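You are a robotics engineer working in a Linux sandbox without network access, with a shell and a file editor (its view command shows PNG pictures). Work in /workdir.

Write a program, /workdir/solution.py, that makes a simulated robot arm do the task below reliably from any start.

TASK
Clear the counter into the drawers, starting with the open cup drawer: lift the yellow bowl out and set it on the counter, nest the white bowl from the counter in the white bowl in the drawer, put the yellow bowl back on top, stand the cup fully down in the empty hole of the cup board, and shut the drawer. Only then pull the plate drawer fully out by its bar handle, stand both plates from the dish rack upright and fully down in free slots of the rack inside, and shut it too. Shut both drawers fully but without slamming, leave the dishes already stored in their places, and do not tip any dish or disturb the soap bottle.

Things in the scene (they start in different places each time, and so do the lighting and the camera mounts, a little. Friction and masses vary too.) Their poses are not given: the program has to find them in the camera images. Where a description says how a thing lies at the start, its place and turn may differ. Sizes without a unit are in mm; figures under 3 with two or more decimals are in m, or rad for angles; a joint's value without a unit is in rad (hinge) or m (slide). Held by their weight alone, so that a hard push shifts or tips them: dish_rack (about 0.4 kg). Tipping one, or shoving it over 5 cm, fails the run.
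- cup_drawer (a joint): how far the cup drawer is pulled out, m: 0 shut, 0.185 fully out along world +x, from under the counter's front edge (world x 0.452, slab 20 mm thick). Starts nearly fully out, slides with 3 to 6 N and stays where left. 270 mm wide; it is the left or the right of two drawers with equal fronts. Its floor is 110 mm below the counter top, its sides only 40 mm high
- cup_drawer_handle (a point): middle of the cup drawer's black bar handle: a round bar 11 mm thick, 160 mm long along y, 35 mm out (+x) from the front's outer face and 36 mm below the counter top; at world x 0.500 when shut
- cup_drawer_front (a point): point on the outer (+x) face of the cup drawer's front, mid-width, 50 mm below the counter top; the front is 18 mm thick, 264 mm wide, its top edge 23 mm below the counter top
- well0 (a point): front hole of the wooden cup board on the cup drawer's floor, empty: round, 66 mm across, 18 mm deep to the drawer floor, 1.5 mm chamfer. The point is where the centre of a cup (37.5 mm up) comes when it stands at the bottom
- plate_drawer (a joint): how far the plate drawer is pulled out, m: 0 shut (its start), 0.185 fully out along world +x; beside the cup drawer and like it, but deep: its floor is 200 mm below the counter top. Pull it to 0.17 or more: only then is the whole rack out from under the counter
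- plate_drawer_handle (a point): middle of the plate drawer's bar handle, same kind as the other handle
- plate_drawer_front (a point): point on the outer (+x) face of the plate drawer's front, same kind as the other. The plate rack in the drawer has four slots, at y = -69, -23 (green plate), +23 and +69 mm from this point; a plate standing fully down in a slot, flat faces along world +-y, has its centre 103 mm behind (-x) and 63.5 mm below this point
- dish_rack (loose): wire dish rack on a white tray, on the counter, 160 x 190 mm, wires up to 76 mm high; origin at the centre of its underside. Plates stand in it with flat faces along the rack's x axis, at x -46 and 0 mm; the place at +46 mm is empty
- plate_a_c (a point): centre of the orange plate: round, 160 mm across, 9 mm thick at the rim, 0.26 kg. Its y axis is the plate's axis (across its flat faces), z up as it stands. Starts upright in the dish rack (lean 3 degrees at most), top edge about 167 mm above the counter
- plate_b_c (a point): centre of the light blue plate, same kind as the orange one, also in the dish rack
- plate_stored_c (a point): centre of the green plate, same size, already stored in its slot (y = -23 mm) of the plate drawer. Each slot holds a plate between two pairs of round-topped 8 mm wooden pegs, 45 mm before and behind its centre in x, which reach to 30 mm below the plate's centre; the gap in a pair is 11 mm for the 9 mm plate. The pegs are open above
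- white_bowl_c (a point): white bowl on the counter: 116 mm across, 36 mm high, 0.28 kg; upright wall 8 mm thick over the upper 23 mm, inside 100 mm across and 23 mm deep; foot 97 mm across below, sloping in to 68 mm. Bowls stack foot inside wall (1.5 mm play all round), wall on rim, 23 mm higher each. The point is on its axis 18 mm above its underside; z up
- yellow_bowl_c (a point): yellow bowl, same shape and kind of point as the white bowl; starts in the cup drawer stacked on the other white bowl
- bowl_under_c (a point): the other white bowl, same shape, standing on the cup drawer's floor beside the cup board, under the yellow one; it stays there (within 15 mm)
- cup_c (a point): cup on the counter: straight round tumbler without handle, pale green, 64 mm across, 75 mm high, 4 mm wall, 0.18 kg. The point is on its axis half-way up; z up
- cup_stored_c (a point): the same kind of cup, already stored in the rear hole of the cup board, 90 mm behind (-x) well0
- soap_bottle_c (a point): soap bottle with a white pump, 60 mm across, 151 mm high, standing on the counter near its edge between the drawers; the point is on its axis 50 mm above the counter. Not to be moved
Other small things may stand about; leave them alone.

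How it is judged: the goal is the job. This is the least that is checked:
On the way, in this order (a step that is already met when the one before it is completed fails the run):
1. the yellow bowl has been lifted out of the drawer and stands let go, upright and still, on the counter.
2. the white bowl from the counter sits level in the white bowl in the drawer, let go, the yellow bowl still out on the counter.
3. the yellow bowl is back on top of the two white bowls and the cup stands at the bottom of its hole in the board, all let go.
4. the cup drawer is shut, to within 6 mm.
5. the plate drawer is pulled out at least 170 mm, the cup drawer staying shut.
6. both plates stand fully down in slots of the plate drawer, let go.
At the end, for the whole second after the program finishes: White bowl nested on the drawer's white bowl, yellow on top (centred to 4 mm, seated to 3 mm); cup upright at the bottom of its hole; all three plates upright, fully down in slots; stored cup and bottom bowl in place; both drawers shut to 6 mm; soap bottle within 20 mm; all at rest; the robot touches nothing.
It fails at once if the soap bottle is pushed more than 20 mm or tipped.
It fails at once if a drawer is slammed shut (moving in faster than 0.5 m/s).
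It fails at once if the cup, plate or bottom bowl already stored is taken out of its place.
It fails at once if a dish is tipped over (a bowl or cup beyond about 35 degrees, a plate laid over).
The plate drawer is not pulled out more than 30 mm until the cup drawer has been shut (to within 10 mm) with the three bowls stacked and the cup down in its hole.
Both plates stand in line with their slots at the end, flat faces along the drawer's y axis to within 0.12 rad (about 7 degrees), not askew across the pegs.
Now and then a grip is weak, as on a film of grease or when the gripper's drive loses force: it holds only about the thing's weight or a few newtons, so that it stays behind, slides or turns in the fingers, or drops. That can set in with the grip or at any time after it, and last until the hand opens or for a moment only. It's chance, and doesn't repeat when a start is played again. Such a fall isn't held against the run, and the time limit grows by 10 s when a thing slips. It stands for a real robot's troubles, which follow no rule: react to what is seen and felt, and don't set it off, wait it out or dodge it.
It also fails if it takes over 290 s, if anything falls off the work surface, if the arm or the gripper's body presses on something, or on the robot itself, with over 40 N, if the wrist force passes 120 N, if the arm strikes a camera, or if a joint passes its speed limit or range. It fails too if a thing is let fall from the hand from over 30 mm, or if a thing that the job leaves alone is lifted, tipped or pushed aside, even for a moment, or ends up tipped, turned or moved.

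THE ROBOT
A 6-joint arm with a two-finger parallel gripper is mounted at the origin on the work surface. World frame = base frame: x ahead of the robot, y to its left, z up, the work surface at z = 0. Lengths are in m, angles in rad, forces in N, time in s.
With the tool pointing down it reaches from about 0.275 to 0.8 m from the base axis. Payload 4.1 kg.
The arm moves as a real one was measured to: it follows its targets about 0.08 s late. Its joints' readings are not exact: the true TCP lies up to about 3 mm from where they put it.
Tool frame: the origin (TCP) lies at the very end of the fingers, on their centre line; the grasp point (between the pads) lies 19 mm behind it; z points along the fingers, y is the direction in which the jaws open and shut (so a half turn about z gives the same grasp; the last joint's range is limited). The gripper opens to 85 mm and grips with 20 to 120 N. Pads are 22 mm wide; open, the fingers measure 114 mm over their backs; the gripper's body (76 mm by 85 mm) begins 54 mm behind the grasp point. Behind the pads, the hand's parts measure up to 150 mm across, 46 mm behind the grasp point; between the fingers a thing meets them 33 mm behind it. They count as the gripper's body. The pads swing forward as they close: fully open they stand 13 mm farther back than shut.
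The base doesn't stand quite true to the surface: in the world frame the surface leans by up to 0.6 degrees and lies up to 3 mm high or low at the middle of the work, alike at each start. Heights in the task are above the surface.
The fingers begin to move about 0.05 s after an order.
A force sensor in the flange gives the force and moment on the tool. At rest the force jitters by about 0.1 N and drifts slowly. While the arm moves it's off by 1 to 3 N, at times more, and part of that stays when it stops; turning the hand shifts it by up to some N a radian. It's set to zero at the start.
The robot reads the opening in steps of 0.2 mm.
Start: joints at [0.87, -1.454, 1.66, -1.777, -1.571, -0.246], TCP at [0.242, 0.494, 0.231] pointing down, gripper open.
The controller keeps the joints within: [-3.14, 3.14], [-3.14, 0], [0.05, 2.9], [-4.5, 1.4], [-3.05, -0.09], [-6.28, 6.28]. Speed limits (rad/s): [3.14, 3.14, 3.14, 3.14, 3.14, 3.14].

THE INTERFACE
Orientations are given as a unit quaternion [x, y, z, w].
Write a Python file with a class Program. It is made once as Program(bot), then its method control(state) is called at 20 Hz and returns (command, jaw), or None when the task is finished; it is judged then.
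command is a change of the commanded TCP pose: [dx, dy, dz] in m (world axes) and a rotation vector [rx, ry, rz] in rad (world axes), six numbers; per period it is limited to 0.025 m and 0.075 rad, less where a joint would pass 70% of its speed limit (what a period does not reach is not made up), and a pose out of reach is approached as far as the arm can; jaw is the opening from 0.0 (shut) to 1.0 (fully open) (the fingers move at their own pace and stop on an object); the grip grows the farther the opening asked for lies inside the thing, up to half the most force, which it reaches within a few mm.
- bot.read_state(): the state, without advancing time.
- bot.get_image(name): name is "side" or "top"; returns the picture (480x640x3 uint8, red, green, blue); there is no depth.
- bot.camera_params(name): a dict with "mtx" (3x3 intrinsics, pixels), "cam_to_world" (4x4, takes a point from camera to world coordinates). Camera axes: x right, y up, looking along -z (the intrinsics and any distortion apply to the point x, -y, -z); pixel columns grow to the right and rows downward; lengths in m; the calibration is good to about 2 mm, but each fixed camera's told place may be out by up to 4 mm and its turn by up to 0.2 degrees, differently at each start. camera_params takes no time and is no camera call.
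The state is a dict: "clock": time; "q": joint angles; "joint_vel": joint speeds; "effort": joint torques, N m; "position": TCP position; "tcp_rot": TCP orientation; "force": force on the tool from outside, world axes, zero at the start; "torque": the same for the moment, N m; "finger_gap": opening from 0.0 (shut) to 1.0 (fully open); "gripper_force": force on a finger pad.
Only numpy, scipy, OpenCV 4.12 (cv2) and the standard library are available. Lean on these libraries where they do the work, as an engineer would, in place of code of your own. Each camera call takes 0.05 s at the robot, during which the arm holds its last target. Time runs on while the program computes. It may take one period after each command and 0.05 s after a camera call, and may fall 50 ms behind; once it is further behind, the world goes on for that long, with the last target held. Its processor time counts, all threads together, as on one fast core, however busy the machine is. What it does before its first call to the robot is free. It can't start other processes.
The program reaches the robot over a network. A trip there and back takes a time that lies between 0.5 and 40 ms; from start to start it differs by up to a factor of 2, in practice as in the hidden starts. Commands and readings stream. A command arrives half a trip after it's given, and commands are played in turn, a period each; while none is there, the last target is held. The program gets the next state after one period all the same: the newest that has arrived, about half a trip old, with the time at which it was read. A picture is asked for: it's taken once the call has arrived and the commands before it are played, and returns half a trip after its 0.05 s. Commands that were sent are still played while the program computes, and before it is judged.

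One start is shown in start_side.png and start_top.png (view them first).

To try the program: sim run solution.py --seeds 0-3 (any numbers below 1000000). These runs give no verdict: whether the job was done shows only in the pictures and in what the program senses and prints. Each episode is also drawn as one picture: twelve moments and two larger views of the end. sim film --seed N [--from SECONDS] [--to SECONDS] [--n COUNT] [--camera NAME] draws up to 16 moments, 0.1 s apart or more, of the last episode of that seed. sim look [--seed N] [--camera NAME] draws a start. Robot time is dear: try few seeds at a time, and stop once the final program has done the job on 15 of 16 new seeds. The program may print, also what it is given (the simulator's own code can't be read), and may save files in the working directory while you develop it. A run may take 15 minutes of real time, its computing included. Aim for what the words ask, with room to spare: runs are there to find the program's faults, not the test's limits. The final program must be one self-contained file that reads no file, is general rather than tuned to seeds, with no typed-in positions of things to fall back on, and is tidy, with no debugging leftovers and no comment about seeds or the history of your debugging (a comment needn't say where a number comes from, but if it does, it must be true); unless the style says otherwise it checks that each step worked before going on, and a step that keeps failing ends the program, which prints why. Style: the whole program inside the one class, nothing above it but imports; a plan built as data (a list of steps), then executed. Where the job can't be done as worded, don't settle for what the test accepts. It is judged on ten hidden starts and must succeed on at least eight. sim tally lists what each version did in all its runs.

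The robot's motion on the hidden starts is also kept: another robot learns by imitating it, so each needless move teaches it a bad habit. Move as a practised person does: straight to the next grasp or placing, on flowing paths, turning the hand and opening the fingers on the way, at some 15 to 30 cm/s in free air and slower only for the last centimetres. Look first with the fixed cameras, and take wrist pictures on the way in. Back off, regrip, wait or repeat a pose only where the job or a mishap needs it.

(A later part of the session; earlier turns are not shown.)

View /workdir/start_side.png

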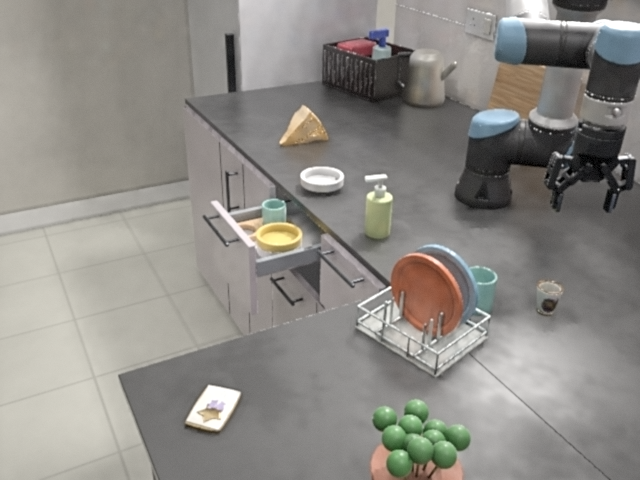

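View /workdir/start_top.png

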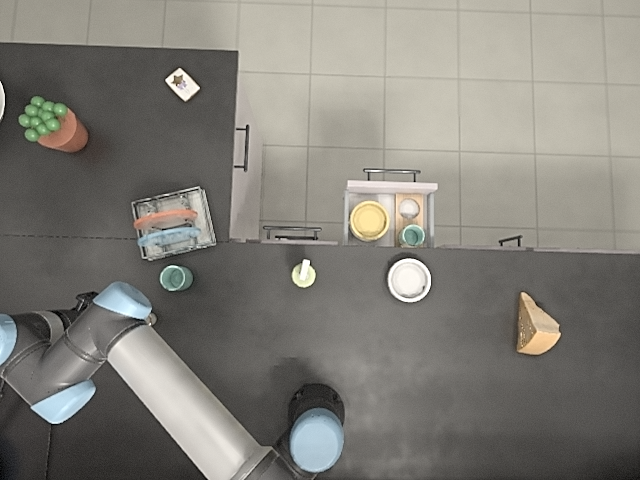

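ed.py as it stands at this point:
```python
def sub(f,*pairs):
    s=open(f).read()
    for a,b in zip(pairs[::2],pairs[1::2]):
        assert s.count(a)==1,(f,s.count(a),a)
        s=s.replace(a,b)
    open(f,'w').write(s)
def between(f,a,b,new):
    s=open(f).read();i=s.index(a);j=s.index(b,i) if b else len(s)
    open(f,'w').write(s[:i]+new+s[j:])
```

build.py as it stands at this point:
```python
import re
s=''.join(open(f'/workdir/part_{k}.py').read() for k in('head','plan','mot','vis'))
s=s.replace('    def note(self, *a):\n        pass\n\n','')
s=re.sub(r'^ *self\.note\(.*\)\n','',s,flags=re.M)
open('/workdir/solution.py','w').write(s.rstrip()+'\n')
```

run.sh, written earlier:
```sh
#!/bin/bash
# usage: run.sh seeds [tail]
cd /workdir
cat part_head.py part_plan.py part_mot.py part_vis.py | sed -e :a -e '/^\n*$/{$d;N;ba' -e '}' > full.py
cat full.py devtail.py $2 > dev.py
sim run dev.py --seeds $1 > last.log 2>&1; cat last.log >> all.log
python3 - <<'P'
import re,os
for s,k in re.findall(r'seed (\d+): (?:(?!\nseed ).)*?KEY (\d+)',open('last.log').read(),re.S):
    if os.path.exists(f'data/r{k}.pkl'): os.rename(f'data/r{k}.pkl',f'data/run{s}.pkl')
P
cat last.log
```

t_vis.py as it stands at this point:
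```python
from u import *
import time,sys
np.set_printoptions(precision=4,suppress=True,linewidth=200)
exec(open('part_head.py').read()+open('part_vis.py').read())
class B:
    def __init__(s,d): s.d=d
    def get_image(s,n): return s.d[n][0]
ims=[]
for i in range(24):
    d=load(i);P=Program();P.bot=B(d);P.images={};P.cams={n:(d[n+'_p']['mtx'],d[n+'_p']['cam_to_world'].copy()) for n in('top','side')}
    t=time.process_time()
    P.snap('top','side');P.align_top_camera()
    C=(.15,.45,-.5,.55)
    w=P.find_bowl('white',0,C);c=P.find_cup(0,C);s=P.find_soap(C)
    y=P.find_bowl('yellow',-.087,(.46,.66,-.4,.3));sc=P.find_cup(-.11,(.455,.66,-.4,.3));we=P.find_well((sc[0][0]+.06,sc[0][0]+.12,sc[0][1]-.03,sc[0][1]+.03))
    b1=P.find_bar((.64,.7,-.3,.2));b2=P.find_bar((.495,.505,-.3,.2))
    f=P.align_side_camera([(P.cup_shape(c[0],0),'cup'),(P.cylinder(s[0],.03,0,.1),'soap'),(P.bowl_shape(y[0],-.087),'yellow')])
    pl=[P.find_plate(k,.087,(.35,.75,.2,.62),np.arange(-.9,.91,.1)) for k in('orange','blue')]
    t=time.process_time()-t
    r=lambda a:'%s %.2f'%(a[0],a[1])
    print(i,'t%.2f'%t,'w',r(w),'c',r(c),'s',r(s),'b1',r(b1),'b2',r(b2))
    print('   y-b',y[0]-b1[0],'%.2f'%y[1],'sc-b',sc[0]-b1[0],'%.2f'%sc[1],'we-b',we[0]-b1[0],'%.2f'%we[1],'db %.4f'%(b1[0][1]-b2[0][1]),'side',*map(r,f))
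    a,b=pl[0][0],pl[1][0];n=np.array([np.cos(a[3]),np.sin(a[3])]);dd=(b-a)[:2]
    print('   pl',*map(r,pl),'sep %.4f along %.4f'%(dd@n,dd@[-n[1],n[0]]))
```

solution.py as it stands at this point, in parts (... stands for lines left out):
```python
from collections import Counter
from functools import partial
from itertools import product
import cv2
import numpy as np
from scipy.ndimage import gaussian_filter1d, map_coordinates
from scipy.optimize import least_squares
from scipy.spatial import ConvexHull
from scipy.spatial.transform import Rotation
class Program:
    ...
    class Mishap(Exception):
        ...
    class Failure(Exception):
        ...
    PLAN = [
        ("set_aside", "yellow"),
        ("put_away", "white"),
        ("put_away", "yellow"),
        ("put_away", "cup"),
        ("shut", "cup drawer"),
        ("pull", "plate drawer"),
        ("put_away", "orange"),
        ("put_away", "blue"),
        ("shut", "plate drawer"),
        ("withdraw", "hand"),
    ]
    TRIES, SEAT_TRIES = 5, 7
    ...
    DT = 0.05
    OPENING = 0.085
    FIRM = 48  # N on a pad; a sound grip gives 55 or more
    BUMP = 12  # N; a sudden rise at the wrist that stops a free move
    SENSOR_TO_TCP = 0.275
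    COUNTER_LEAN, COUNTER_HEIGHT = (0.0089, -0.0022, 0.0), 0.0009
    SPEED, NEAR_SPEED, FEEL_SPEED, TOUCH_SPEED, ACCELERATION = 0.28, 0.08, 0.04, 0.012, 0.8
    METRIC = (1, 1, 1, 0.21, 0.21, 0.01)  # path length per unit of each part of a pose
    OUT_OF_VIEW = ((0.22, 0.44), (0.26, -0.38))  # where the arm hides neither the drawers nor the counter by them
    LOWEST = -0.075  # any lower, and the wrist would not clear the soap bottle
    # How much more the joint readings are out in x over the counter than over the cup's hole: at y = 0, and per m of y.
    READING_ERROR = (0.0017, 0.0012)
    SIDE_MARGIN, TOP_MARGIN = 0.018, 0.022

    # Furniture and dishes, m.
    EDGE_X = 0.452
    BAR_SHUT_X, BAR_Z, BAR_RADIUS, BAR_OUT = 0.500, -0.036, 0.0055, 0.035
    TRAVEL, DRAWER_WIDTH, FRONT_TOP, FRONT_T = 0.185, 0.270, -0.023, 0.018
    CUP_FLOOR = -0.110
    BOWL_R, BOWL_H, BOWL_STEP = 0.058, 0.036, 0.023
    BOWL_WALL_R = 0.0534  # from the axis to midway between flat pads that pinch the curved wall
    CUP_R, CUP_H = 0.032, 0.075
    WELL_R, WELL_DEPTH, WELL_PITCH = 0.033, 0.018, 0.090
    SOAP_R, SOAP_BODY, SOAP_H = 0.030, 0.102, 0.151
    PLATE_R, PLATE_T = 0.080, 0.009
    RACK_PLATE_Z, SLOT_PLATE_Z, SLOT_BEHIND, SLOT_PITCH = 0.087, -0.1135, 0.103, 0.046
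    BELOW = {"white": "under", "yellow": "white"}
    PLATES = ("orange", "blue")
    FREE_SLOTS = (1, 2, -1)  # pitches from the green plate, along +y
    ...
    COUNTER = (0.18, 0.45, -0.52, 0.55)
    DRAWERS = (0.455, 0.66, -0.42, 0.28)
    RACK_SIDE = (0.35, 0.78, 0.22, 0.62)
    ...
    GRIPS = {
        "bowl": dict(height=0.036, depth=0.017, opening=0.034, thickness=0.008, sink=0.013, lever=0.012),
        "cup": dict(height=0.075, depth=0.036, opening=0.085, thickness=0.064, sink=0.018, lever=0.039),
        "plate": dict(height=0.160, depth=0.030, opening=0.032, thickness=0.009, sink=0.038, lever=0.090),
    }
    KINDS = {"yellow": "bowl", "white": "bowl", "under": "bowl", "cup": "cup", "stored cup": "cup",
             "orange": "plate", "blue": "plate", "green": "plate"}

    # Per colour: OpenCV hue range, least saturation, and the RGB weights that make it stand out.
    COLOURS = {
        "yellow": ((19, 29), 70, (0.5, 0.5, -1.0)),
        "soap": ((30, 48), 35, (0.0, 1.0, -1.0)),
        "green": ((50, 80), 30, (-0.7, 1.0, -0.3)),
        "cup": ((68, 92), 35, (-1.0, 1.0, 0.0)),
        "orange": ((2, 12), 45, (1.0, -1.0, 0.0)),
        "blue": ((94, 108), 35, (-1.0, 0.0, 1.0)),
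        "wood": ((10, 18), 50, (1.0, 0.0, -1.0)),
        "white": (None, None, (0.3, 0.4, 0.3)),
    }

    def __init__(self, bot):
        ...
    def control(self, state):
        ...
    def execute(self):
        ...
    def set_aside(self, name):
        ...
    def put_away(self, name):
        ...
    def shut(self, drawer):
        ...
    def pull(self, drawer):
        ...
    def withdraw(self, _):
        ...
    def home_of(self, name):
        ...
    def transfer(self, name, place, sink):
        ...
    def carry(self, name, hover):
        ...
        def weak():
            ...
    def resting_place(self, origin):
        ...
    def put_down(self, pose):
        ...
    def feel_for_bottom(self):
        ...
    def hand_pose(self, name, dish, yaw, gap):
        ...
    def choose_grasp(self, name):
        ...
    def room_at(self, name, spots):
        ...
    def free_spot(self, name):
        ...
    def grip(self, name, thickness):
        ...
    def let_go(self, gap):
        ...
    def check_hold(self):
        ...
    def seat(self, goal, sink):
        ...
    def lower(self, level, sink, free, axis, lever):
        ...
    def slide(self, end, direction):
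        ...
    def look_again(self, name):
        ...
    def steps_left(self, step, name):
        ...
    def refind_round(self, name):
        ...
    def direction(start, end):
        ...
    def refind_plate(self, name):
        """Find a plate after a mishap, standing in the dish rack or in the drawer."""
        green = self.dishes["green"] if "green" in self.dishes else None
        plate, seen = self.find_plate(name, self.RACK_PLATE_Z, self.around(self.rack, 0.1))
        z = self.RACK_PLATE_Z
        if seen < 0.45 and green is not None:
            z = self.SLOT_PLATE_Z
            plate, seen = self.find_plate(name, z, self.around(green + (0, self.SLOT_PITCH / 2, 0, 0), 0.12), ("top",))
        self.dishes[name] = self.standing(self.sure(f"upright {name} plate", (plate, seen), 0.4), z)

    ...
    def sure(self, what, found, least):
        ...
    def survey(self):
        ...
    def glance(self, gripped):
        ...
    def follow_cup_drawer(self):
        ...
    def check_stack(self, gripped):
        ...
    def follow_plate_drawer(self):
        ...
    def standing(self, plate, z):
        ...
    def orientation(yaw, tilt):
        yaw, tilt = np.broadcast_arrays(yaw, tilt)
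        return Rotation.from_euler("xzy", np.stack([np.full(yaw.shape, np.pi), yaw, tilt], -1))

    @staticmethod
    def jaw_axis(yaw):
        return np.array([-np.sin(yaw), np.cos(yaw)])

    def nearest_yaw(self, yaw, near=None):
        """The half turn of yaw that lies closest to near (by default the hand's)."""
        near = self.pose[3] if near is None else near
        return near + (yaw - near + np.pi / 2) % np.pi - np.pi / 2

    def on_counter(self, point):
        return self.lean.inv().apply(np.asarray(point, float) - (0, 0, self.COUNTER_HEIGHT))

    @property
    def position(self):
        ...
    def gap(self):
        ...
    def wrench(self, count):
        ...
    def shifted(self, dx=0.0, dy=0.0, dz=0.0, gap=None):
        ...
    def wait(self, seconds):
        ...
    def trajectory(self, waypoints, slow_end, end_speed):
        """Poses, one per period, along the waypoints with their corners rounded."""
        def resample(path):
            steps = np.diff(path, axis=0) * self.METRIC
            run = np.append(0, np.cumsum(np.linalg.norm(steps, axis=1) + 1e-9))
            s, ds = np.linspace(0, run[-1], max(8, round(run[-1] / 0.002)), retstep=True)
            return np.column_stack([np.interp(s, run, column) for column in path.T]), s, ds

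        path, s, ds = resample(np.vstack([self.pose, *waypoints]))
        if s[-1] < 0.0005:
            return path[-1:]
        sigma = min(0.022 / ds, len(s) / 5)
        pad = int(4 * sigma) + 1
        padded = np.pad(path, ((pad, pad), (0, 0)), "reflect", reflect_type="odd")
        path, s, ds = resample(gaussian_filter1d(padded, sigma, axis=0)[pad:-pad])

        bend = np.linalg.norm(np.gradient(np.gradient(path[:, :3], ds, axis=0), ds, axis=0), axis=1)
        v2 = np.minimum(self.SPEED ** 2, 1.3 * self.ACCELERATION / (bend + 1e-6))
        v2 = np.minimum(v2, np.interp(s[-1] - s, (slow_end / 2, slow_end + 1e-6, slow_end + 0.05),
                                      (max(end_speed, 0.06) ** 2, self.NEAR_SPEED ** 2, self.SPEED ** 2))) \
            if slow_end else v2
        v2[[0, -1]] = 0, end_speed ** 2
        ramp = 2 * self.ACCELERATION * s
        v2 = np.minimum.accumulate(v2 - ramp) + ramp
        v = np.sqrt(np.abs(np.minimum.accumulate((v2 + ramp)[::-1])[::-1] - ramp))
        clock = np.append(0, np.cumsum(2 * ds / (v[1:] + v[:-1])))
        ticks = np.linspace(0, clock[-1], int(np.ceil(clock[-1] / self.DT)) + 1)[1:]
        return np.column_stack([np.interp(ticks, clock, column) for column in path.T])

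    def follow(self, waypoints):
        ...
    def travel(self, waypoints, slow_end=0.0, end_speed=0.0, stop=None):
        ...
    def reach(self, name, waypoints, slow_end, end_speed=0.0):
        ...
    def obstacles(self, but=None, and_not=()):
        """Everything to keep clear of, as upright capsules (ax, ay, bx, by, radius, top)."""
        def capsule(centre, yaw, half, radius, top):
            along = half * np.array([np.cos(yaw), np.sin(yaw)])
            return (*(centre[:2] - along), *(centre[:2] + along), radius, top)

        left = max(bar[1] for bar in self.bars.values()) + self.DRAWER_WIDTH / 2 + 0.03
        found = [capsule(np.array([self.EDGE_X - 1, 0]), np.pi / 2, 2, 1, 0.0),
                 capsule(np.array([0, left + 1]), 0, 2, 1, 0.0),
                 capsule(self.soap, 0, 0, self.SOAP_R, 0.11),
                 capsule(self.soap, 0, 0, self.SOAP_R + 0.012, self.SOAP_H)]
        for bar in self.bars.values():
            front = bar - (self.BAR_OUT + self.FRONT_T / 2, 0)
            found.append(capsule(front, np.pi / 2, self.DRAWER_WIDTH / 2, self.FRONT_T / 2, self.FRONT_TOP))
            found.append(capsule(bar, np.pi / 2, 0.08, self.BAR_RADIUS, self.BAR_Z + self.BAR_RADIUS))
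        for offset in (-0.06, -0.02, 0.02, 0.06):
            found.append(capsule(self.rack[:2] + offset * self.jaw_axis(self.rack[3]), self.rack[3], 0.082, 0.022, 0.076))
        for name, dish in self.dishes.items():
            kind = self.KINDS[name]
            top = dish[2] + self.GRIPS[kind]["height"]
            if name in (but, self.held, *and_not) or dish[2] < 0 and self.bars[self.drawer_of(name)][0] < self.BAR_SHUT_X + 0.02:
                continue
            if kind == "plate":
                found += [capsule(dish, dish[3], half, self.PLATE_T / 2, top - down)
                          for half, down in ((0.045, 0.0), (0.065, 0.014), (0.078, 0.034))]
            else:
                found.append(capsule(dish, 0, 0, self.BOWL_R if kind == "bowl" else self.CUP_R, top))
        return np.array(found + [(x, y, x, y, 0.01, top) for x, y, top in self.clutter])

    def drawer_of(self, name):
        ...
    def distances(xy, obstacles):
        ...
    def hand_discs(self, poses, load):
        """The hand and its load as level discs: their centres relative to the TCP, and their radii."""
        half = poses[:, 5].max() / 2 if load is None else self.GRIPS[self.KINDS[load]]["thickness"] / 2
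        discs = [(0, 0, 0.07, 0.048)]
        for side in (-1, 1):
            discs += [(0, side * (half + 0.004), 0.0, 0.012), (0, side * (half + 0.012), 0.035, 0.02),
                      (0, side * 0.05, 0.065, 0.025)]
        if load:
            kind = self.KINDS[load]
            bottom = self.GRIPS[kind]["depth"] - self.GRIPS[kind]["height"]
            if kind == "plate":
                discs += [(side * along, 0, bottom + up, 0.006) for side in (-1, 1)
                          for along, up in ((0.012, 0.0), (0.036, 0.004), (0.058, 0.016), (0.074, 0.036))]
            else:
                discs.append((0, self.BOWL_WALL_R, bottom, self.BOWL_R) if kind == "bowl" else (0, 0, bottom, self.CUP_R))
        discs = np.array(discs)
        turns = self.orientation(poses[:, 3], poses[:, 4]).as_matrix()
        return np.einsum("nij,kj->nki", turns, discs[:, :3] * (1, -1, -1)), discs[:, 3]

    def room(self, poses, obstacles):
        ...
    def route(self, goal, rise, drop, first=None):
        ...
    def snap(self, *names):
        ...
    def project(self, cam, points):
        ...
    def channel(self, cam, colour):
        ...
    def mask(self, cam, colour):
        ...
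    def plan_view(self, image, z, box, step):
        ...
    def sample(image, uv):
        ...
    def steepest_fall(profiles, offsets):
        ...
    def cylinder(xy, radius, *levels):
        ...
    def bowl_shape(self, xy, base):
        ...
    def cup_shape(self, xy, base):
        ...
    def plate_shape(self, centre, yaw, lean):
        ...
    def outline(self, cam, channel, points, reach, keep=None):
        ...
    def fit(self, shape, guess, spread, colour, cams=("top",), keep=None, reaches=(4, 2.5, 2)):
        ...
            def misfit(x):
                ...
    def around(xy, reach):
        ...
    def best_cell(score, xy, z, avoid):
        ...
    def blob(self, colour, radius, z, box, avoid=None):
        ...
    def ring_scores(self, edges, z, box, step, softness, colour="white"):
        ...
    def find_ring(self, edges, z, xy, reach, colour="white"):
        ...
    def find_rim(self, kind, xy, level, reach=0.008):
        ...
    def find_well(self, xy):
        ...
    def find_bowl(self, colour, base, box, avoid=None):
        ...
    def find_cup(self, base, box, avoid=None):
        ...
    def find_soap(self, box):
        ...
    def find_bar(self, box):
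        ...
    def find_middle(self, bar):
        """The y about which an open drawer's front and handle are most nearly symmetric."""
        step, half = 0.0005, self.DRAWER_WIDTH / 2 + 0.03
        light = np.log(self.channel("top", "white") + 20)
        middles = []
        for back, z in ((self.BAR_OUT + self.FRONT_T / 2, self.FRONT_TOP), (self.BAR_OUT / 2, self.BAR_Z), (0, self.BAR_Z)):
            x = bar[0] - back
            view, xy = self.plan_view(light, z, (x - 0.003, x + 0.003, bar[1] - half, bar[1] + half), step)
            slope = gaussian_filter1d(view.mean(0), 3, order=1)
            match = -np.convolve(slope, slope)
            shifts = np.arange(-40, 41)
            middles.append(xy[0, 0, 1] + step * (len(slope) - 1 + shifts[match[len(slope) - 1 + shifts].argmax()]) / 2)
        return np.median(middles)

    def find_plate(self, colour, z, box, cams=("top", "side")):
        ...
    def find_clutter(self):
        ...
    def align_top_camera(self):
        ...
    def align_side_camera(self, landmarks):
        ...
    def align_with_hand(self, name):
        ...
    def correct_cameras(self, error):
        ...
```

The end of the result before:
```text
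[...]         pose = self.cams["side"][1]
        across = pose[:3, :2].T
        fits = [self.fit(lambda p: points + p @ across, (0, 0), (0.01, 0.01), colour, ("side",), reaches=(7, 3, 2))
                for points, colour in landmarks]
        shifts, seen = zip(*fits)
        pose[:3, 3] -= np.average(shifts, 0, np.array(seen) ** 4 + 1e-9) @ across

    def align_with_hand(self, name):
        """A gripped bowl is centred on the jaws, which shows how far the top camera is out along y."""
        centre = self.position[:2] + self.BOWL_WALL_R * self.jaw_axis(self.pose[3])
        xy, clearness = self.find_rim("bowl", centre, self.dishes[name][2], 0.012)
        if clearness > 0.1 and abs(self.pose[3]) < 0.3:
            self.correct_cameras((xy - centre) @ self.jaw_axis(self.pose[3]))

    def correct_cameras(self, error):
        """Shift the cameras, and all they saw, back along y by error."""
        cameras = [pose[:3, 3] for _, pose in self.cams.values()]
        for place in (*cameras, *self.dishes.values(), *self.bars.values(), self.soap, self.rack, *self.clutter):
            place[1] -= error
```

```bash
cd /workdir && grep -n '"green"\|near=\|nearest_yaw(.*,' part_*.py | grep -v dishes; python3 - <<'E'
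from ed import *
sub('part_head.py','        "green": ((50, 80), 30, (-0.7, 1.0, -0.3)),\n','',
 "  # any lower, and the wrist would not clear the soap bottle","  # the fingertips never feel their way lower than this")
sub('part_plan.py','self.dishes["green"] if "green" in self.dishes else None','self.dishes.get("green")')
sub('part_mot.py','''    def nearest_yaw(self, yaw, near=None):
        """The half turn of yaw that lies closest to near (by default the hand's)."""
        near = self.pose[3] if near is None else near
        return near + (yaw - near + np.pi / 2) % np.pi - np.pi / 2
''','''    def nearest_yaw(self, yaw):
        """The half turn of yaw that lies closest to the hand's."""
        return self.pose[3] + (yaw - self.pose[3] + np.pi / 2) % np.pi - np.pi / 2
''',
'''        v2 = np.minimum(v2, np.interp(s[-1] - s, (slow_end / 2, slow_end + 1e-6, slow_end + 0.05),
                                      (max(end_speed, 0.06) ** 2, self.NEAR_SPEED ** 2, self.SPEED ** 2))) \\
            if slow_end else v2
''','''        if slow_end:
            speeds = np.array([max(end_speed, 0.06), self.NEAR_SPEED, self.SPEED])
            v2 = np.minimum(v2, np.interp(s[-1] - s, (slow_end / 2, slow_end, slow_end + 0.05), speeds ** 2))
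''',
'''            found.append(capsule(self.rack[:2] + offset * self.jaw_axis(self.rack[3]), self.rack[3], 0.082, 0.022, 0.076))
''','''            centre = self.rack[:2] + offset * self.jaw_axis(self.rack[3])
            found.append(capsule(centre, self.rack[3], 0.082, 0.022, 0.076))
''',
'''            if name in (but, self.held, *and_not) or dish[2] < 0 and self.bars[self.drawer_of(name)][0] < self.BAR_SHUT_X + 0.02:
''','''            shut_in = dish[2] < 0 and self.bars[self.drawer_of(name)][0] < self.BAR_SHUT_X + 0.02
            if shut_in or name in (but, self.held, *and_not):
''',
'''            else:
                discs.append((0, self.BOWL_WALL_R, bottom, self.BOWL_R) if kind == "bowl" else (0, 0, bottom, self.CUP_R))
''','''            elif kind == "bowl":
                discs.append((0, self.BOWL_WALL_R, bottom, self.BOWL_R))
            else:
                discs.append((0, 0, bottom, self.CUP_R))
''')
sub('part_vis.py','''        for back, z in ((self.BAR_OUT + self.FRONT_T / 2, self.FRONT_TOP), (self.BAR_OUT / 2, self.BAR_Z), (0, self.BAR_Z)):
''','''        for back, z in ((self.BAR_OUT + self.FRONT_T / 2, self.FRONT_TOP), (self.BAR_OUT / 2, self.BAR_Z),
                        (0, self.BAR_Z)):
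''')
E
python3 build.py; awk 'length>120{print FILENAME": "FNR}' solution.py
python3 - <<'E'
import re,ast
s=open('/workdir/solution.py').read()
t=ast.parse(s)
cls=[n for n in t.body if isinstance(n,ast.ClassDef)][0]
names=[]
for n in cls.body:
    if isinstance(n,ast.FunctionDef): names.append(n.name)
    if isinstance(n,ast.Assign):
        for x in ast.walk(n.targets[0]):
            if isinstance(x,ast.Name): names.append(x.id)
for n in names:
    if len(re.findall(r'\b'+n+r'\b',s))<2: print('unused',n)
for n in "Counter partial product gaussian_filter1d map_coordinates least_squares ConvexHull Rotation".split():
    print(n,len(re.findall(r'\b'+n+r'\b',s)))
E
python3 mock.py 0 24 | tail -30
```

```text
part_head.py:85:             "orange": "plate", "blue": "plate", "green": "plate"}
part_head.py:91:        "green": ((50, 80), 30, (-0.7, 1.0, -0.3)),
part_mot.py:13:    def nearest_yaw(self, yaw, near=None):
part_plan.py:40:        ready = np.array([bar[0] + reach + 0.035, y, self.BAR_Z - 0.014, self.nearest_yaw(0), 0, 0])
part_plan.py:53:        grasp = np.array([*bar, self.BAR_Z, self.nearest_yaw(np.pi / 2), tilt, 0.028]) + depth * fingers
part_plan.py:94:        goal = self.hand_pose(name, target, 0.0 if kind == "bowl" else self.nearest_yaw(target[3]), 0.0)
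part_plan.py:185:            return self.hand_pose(name, dish, self.nearest_yaw(dish[3]), opening)
unused __init__
unused control
Counter 2
partial 2
product 2
gaussian_filter1d 3
map_coordinates 2
least_squares 3
ConvexHull 2
Rotation 6
0 t0.28 route0.015 T30 95 225 [yellow y0.00 r11] 115 107 [white y0.00 r77] 115 96 [yellow y0.00 r43] 115 95 [cup y0.00 r97] 87 195 [orange y1.57 r9] 227 196 [blue y-1.55 r372] 227
1 t0.25 route0.022 T30 95 224 [yellow y0.00 r9] 76 67 [white y0.00 r37] 77 64 [yellow y0.00 r23] 65 104 [cup y0.00 r145] 90 195 [orange y1.35 r9] 227 195 [blue y1.35 r359] 227
2 t0.26 route0.011 T30 93 225 [yellow y0.00 r9] 77 67 [white y0.00 r133] 66 64 [yellow y0.00 r74] 66 106 [cup y0.00 r32] 134 194 [orange y1.67 r9] 227 195 [blue y1.69 r319] 227
3 t0.26 route0.021 T32 99 224 [yellow y0.00 r10] 107 69 [white y0.00 r135] 68 65 [yellow y0.00 r31] 107 103 [cup y0.00 r88] 92 195 [orange y1.63 r9] 227 192 [blue y1.62 r294] 227
4 t0.25 route0.010 T30 92 225 [yellow y0.00 r11] 78 67 [white y0.00 r114] 67 64 [yellow y0.00 r73] 67 107 [cup y0.00 r135] 102 194 [orange y1.56 r9] 228 196 [blue y-1.56 r309] 227
5 t0.27 route0.021 T32 94 224 [yellow y0.00 r9] 115 102 [white y0.00 r70] 68 107 [yellow y0.00 r34] 115 101 [cup y0.00 r92] 89 192 [orange y1.76 r9] 263 195 [blue y1.75 r293] 227
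6 t0.27 route0.021 T31 93 224 [yellow y0.00 r12] 76 68 [white y0.00 r67] 116 64 [yellow y0.00 r90] 65 103 [cup y0.00 r96] 92 194 [orange y1.52 r9] 227 195 [blue y1.53 r408] 227
7 t0.27 route0.021 T32 8 224 [yellow y0.00 r10] 79 106 [white y0.00 r84] 104 66 [yellow y0.00 r79] 67 104 [cup y0.00 r323] 92 195 [orange y1.58 r9] 227 194 [blue y1.58 r271] 227
8 t0.26 route0.023 T30 89 224 [yellow y0.00 r9] 107 67 [white y0.00 r43] 67 65 [yellow y0.00 r25] 107 104 [cup y0.00 r136] 90 195 [orange y1.41 r9] 227 195 [blue y1.42 r318] 227
9 t0.27 route0.022 T32 92 224 [yellow y0.00 r8] 79 67 [white y0.00 r40] 76 65 [yellow y0.00 r33] 67 104 [cup y0.00 r100] 92 195 [orange y1.54 r9] 227 195 [blue y1.55 r391] 227
10 t0.25 route0.022 T33 93 224 [yellow y0.00 r11] 106 165 [white y0.00 r114] 68 65 [yellow y0.00 r30] 66 101 [cup y0.00 r20] 91 195 [orange y1.32 r11] 227 195 [blue y1.32 r417] 227
11 t0.25 route0.011 T29 91 225 [yellow y0.00 r12] 76 107 [white y0.00 r88] 116 65 [yellow y0.00 r60] 65 103 [cup y0.00 r110] 88 195 [orange y1.62 r9] 228 197 [blue y1.61 r364] 227
12 t0.26 route0.016 T30 85 225 [yellow y0.00 r12] 78 102 [white y0.00 r88] 68 64 [yellow y0.00 r29] 67 99 [cup y0.00 r158] 89 194 [orange y1.53 r8] 227 196 [blue y1.56 r399] 228
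13 t0.26 route0.021 T30 93 224 [yellow y0.00 r11] 78 68 [white y0.00 r46] 76 65 [yellow y0.00 r29] 67 102 [cup y0.00 r168] 91 192 [orange y1.82 r10] 227 195 [blue y1.82 r344] 227
14 t0.26 route0.010 T30 4 225 [yellow y0.00 r10] 76 68 [white y0.00 r198] 67 65 [yellow y0.00 r141] 65 103 [cup y0.00 r118] 107 196 [orange y1.34 r9] 227 196 [blue y1.33 r331] 228
15 t0.26 route0.017 T29 90 225 [yellow y0.00 r11] 75 107 [white y0.00 r147] 68 64 [yellow y0.00 r75] 64 101 [cup y0.00 r109] 90 195 [orange y2.16 r9] 247 195 [blue y2.16 r400] 227
16 t0.26 route0.021 T32 89 224 [yellow y0.00 r9] 78 102 [white y0.00 r125] 68 65 [yellow y0.00 r33] 107 103 [cup y0.00 r100] 91 195 [orange y1.52 r8] 227 194 [blue y1.51 r341] 227
17 t0.26 route0.011 T30 3 225 [yellow y0.00 r9] 76 68 [white y0.00 r199] 67 65 [yellow y0.00 r107] 65 104 [cup y0.00 r102] 93 195 [orange y1.73 r9] 228 197 [blue y1.73 r343] 227
18 t0.27 route0.011 T28 89 225 [yellow y0.00 r8] 75 67 [white y0.00 r121] 76 64 [yellow y0.00 r70] 64 103 [cup y0.00 r82] 107 194 [orange y1.38 r9] 228 196 [blue y1.39 r314] 227
19 t0.27 route0.021 T32 80 224 [yellow y0.00 r10] 76 102 [white y0.00 r132] 68 64 [yellow y0.00 r30] 65 104 [cup y0.00 r89] 92 194 [orange y1.58 r8] 227 192 [blue y1.59 r323] 227
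20 t0.27 route0.022 T31 87 225 [yellow y0.00 r11] 76 68 [white y0.00 r47] 76 64 [yellow y0.00 r49] 65 104 [cup y0.00 r79] 92 193 [orange y1.63 r9] 227 194 [blue y1.64 r329] 227
21 t0.26 route0.011 T30 97 225 [yellow y0.00 r11] 82 67 [white y0.00 r133] 66 64 [yellow y0.00 r66] 67 103 [cup y0.00 r68] 134 194 [orange y1.55 r9] 227 196 [blue y1.56 r298] 228
22 t0.26 route0.011 T28 96 225 [yellow y0.00 r8] 76 69 [white y0.00 r46] 68 64 [yellow y0.00 r93] 65 99 [cup y0.00 r131] 90 193 [orange y1.81 r9] 227 196 [blue y1.81 r301] 227
23 t0.25 route0.024 T33 100 225 [yellow y0.00 r10] 78 68 [white y0.00 r74] 77 66 [yellow y0.00 r77] 66 103 [cup y0.00 r25] 90 195 [orange y1.46 r9] 245 195 [blue y1.45 r373] 227
```

```bash
cd /workdir && time sim run solution.py --seeds 100-107 2>&1 | tee final_a.log
```

```text
seed 100: ran (55.76 s, 0.29 s of it while the program computed)
  peaks (forces smoothed over 0.04 s; joint_speed as a share of its limit): {'wrist_N': 25.62, 'joint_speed': 0.44}
  printed:
    37.2 s, orange: the grip is weak.
    Done.
seed 101: ran (57.32 s, 0.3 s of it while the program computed)
  peaks (forces smoothed over 0.04 s; joint_speed as a share of its limit): {'wrist_N': 26.7, 'joint_speed': 0.35}
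  printed:
    Done.
seed 102: ran (59.5 s, 0.29 s of it while the program computed)
  peaks (forces smoothed over 0.04 s; joint_speed as a share of its limit): {'wrist_N': 25.67, 'joint_speed': 0.44}
  printed:
    4.7 s, yellow: the grip is weak.
    13.4 s, white: it came to rest +5 mm from its depth.
    Done.
seed 103: ran (64.51 s, 0.28 s of it while the program computed)
  peaks (forces smoothed over 0.04 s; joint_speed as a share of its limit): {'wrist_N': 27.49, 'joint_speed': 0.4}
  printed:
    Done.
seed 104: ran (55.96 s, 0.28 s of it while the program computed)
  peaks (forces smoothed over 0.04 s; joint_speed as a share of its limit): {'wrist_N': 25.64, 'joint_speed': 0.43}
  printed:
    20.5 s, cup: the grip is weak.
    Done.
seed 105: ran (55.18 s, 0.3 s of it while the program computed)
  peaks (forces smoothed over 0.04 s; joint_speed as a share of its limit): {'wrist_N': 28.14, 'joint_speed': 0.41}
  printed:
    Done.
seed 106: ran (58.8 s, 0.27 s of it while the program computed)
  peaks (forces smoothed over 0.04 s; joint_speed as a share of its limit): {'wrist_N': 46.18, 'joint_speed': 0.4}
  printed:
    21.4 s, cup: the grip is weak.
    Done.
seed 107: ran (58.29 s, 0.27 s of it while the program computed)
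  peaks (forces smoothed over 0.04 s; joint_speed as a share of its limit): {'wrist_N': 21.87, 'joint_speed': 0.34}
  printed:
    10.0 s, white: the grip is weak.
    Done.
seed 100 drawn, picture: /workdir/pics/film_73_100.png
seed 101 drawn, picture: /workdir/pics/film_73_101.png
seed 102 drawn, picture: /workdir/pics/film_73_102.png
seed 103 drawn, picture: /workdir/pics/film_73_103.png
seed 104 drawn, picture: /workdir/pics/film_73_104.png
seed 105 drawn, picture: /workdir/pics/film_73_105.png
seed 106 drawn, picture: /workdir/pics/film_73_106.png
seed 107 drawn, picture: /workdir/pics/film_73_107.png
8 run

real	3m1.040s
user	0m0.024s
sys	0m0.004s
```

View /workdir/pics/film_73_102.png

View /workdir/pics/film_73_106.png

View /workdir/pics/film_73_103.png

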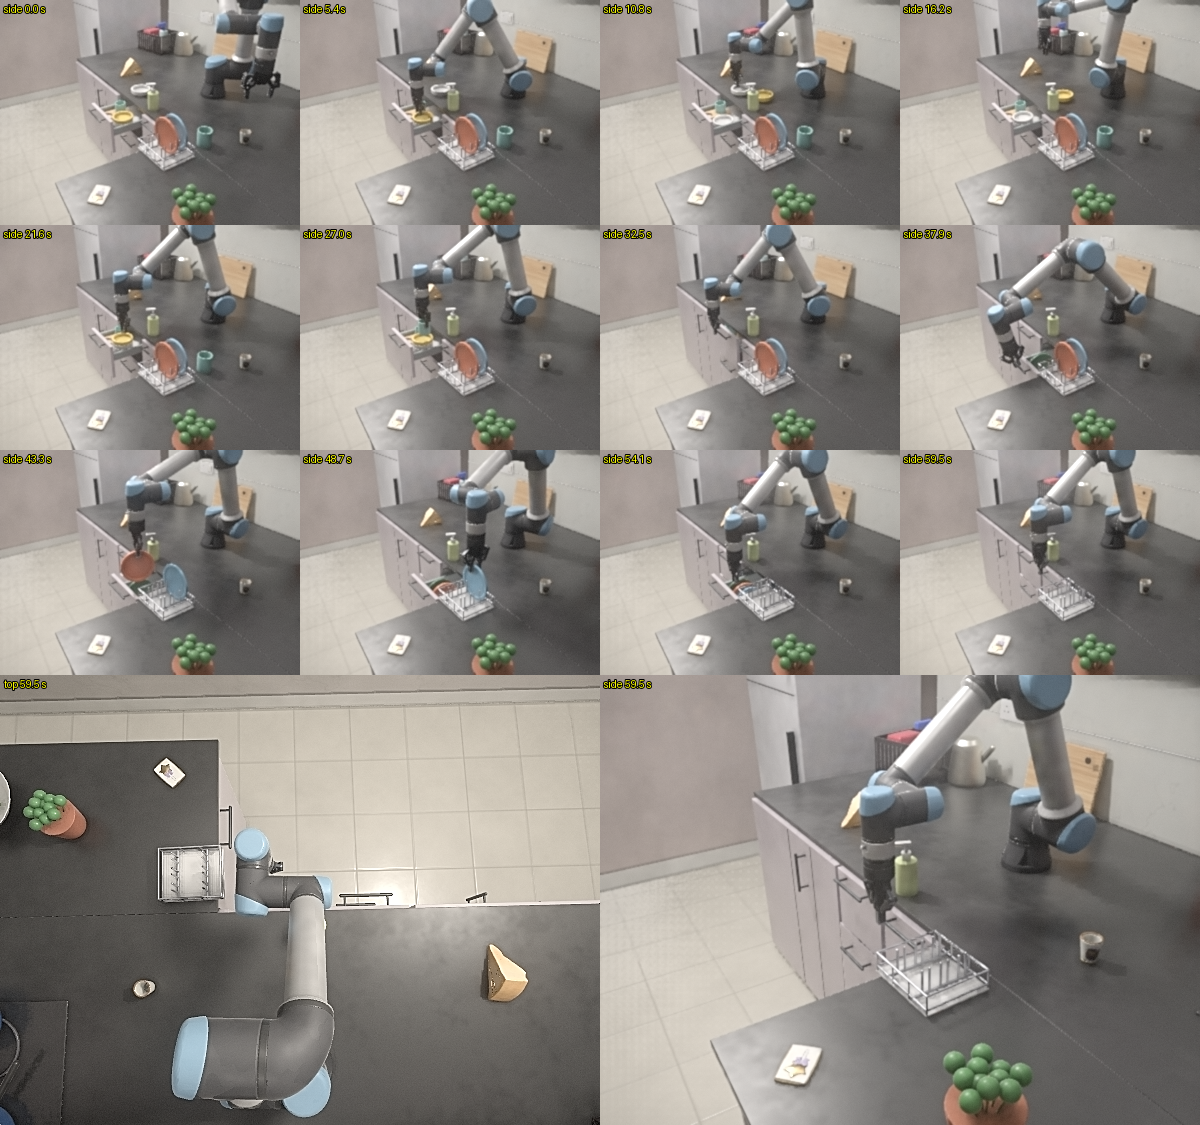

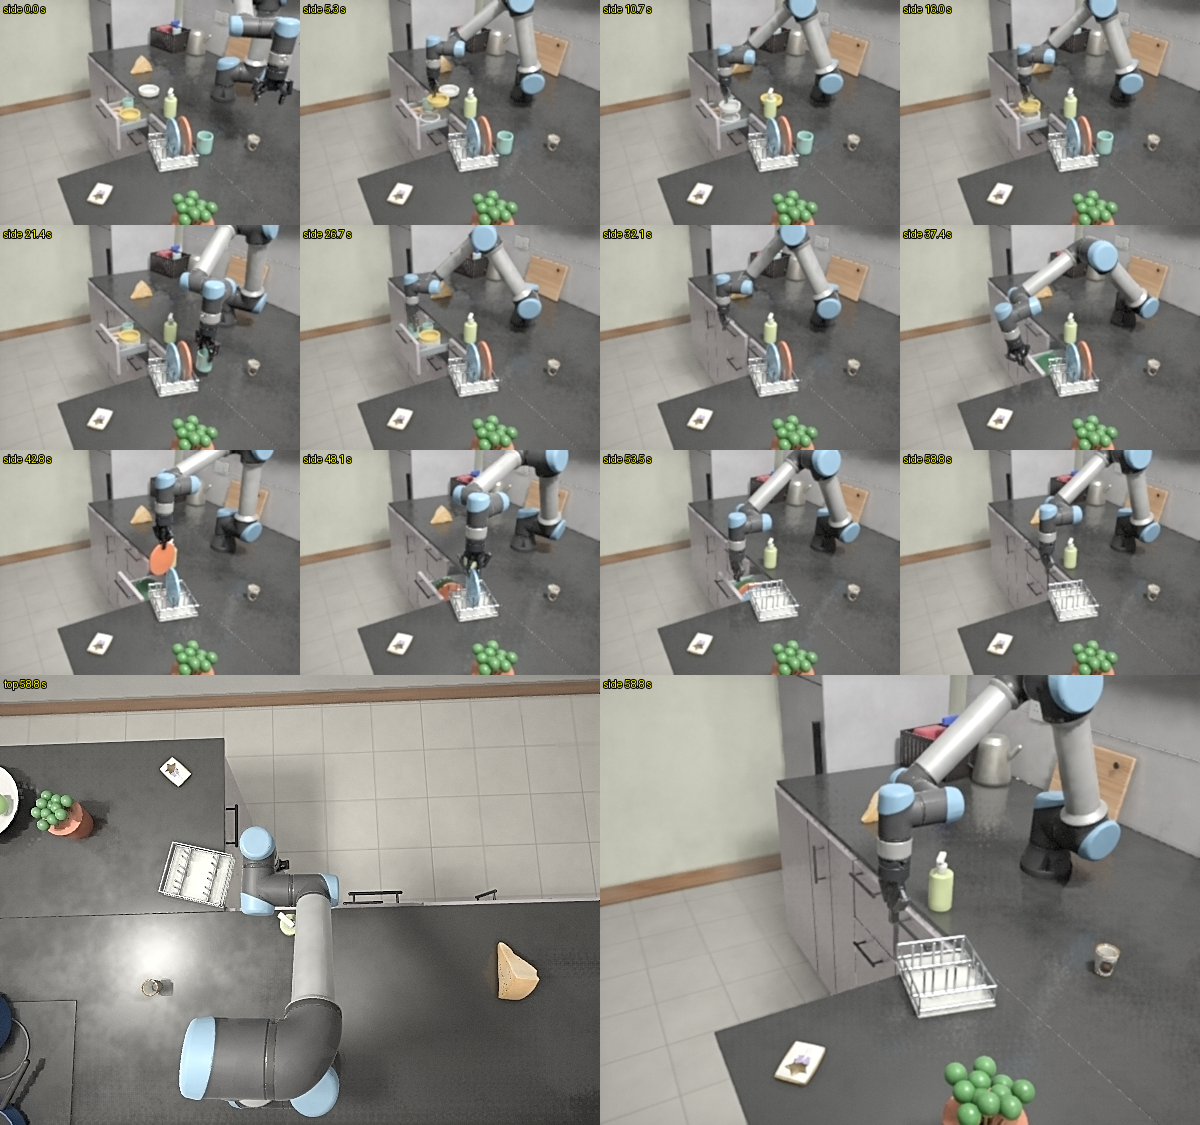

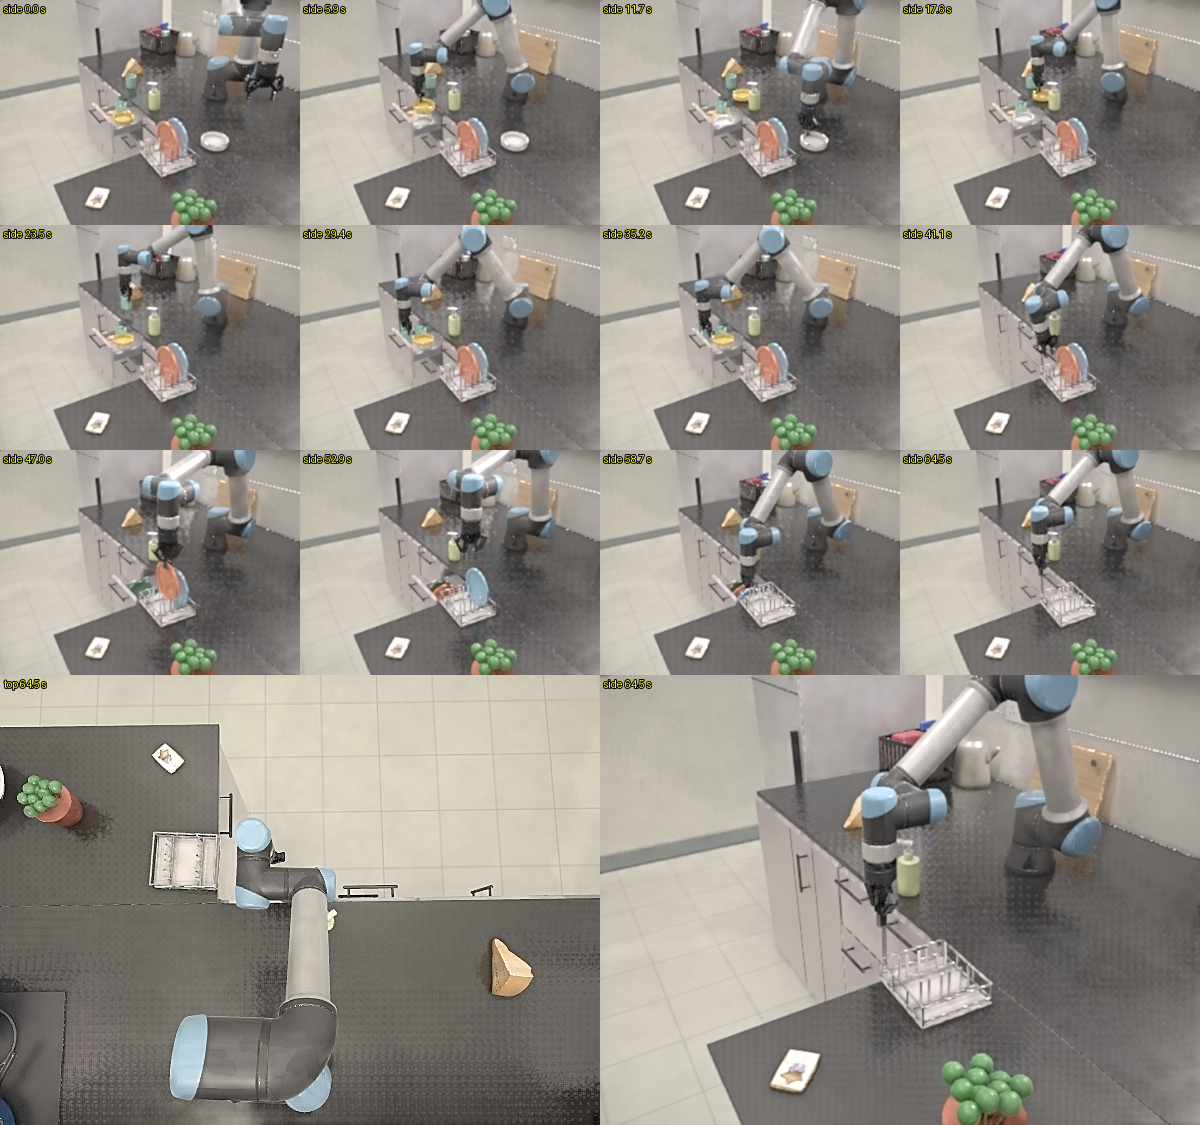

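```bash
cd /workdir && sim film --seed 103 --from 24 --to 38.5 --n 16 --camera side; sim film --seed 106 --from 20.5 --to 28 --n 16 --camera side; sim film --seed 102 --from 11.5 --to 17.5 --n 12 --camera side; cat run.sh; cat a3.py
```

```text
picture: /workdir/pics/part_4_103.png
picture: /workdir/pics/part_5_106.png
picture: /workdir/pics/part_6_102.png
#!/bin/bash
# usage: run.sh seeds [tail]
cd /workdir
cat part_head.py part_plan.py part_mot.py part_vis.py | sed -e :a -e '/^\n*$/{$d;N;ba' -e '}' > full.py
cat full.py devtail.py $2 > dev.py
sim run dev.py --seeds $1 > last.log 2>&1; cat last.log >> all.log
python3 - <<'P'
import re,os
for s,k in re.findall(r'seed (\d+): (?:(?!\nseed ).)*?KEY (\d+)',open('last.log').read(),re.S):
    if os.path.exists(f'data/r{k}.pkl'): os.rename(f'data/r{k}.pkl',f'data/run{s}.pkl')
P
cat last.log
from lib import *
import sys
def rows(seed,t0,t1):
    for l in pickle.load(open(f'/workdir/data/run{seed}.pkl','rb'))['log']:
        s=l[2]
        if t0<=s['clock']<=t1: print('%.2f'%s['clock'],(l[1][:3]*1e3).round(1),(s['position']*1e3).round(1),s['force'].round(1),s['torque'].round(3),'%.1f %.1f'%(s['finger_gap']*85,s['gripper_force']))
if __name__=='__main__':
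    a=sys.argv[1:]
    for k in range(0,len(a),3): print('seed',a[k]);rows(int(a[k]),float(a[k+1]),float(a[k+2]))
```

View /workdir/pics/part_4_103.png

View /workdir/pics/part_5_106.png

View /workdir/pics/part_6_102.png

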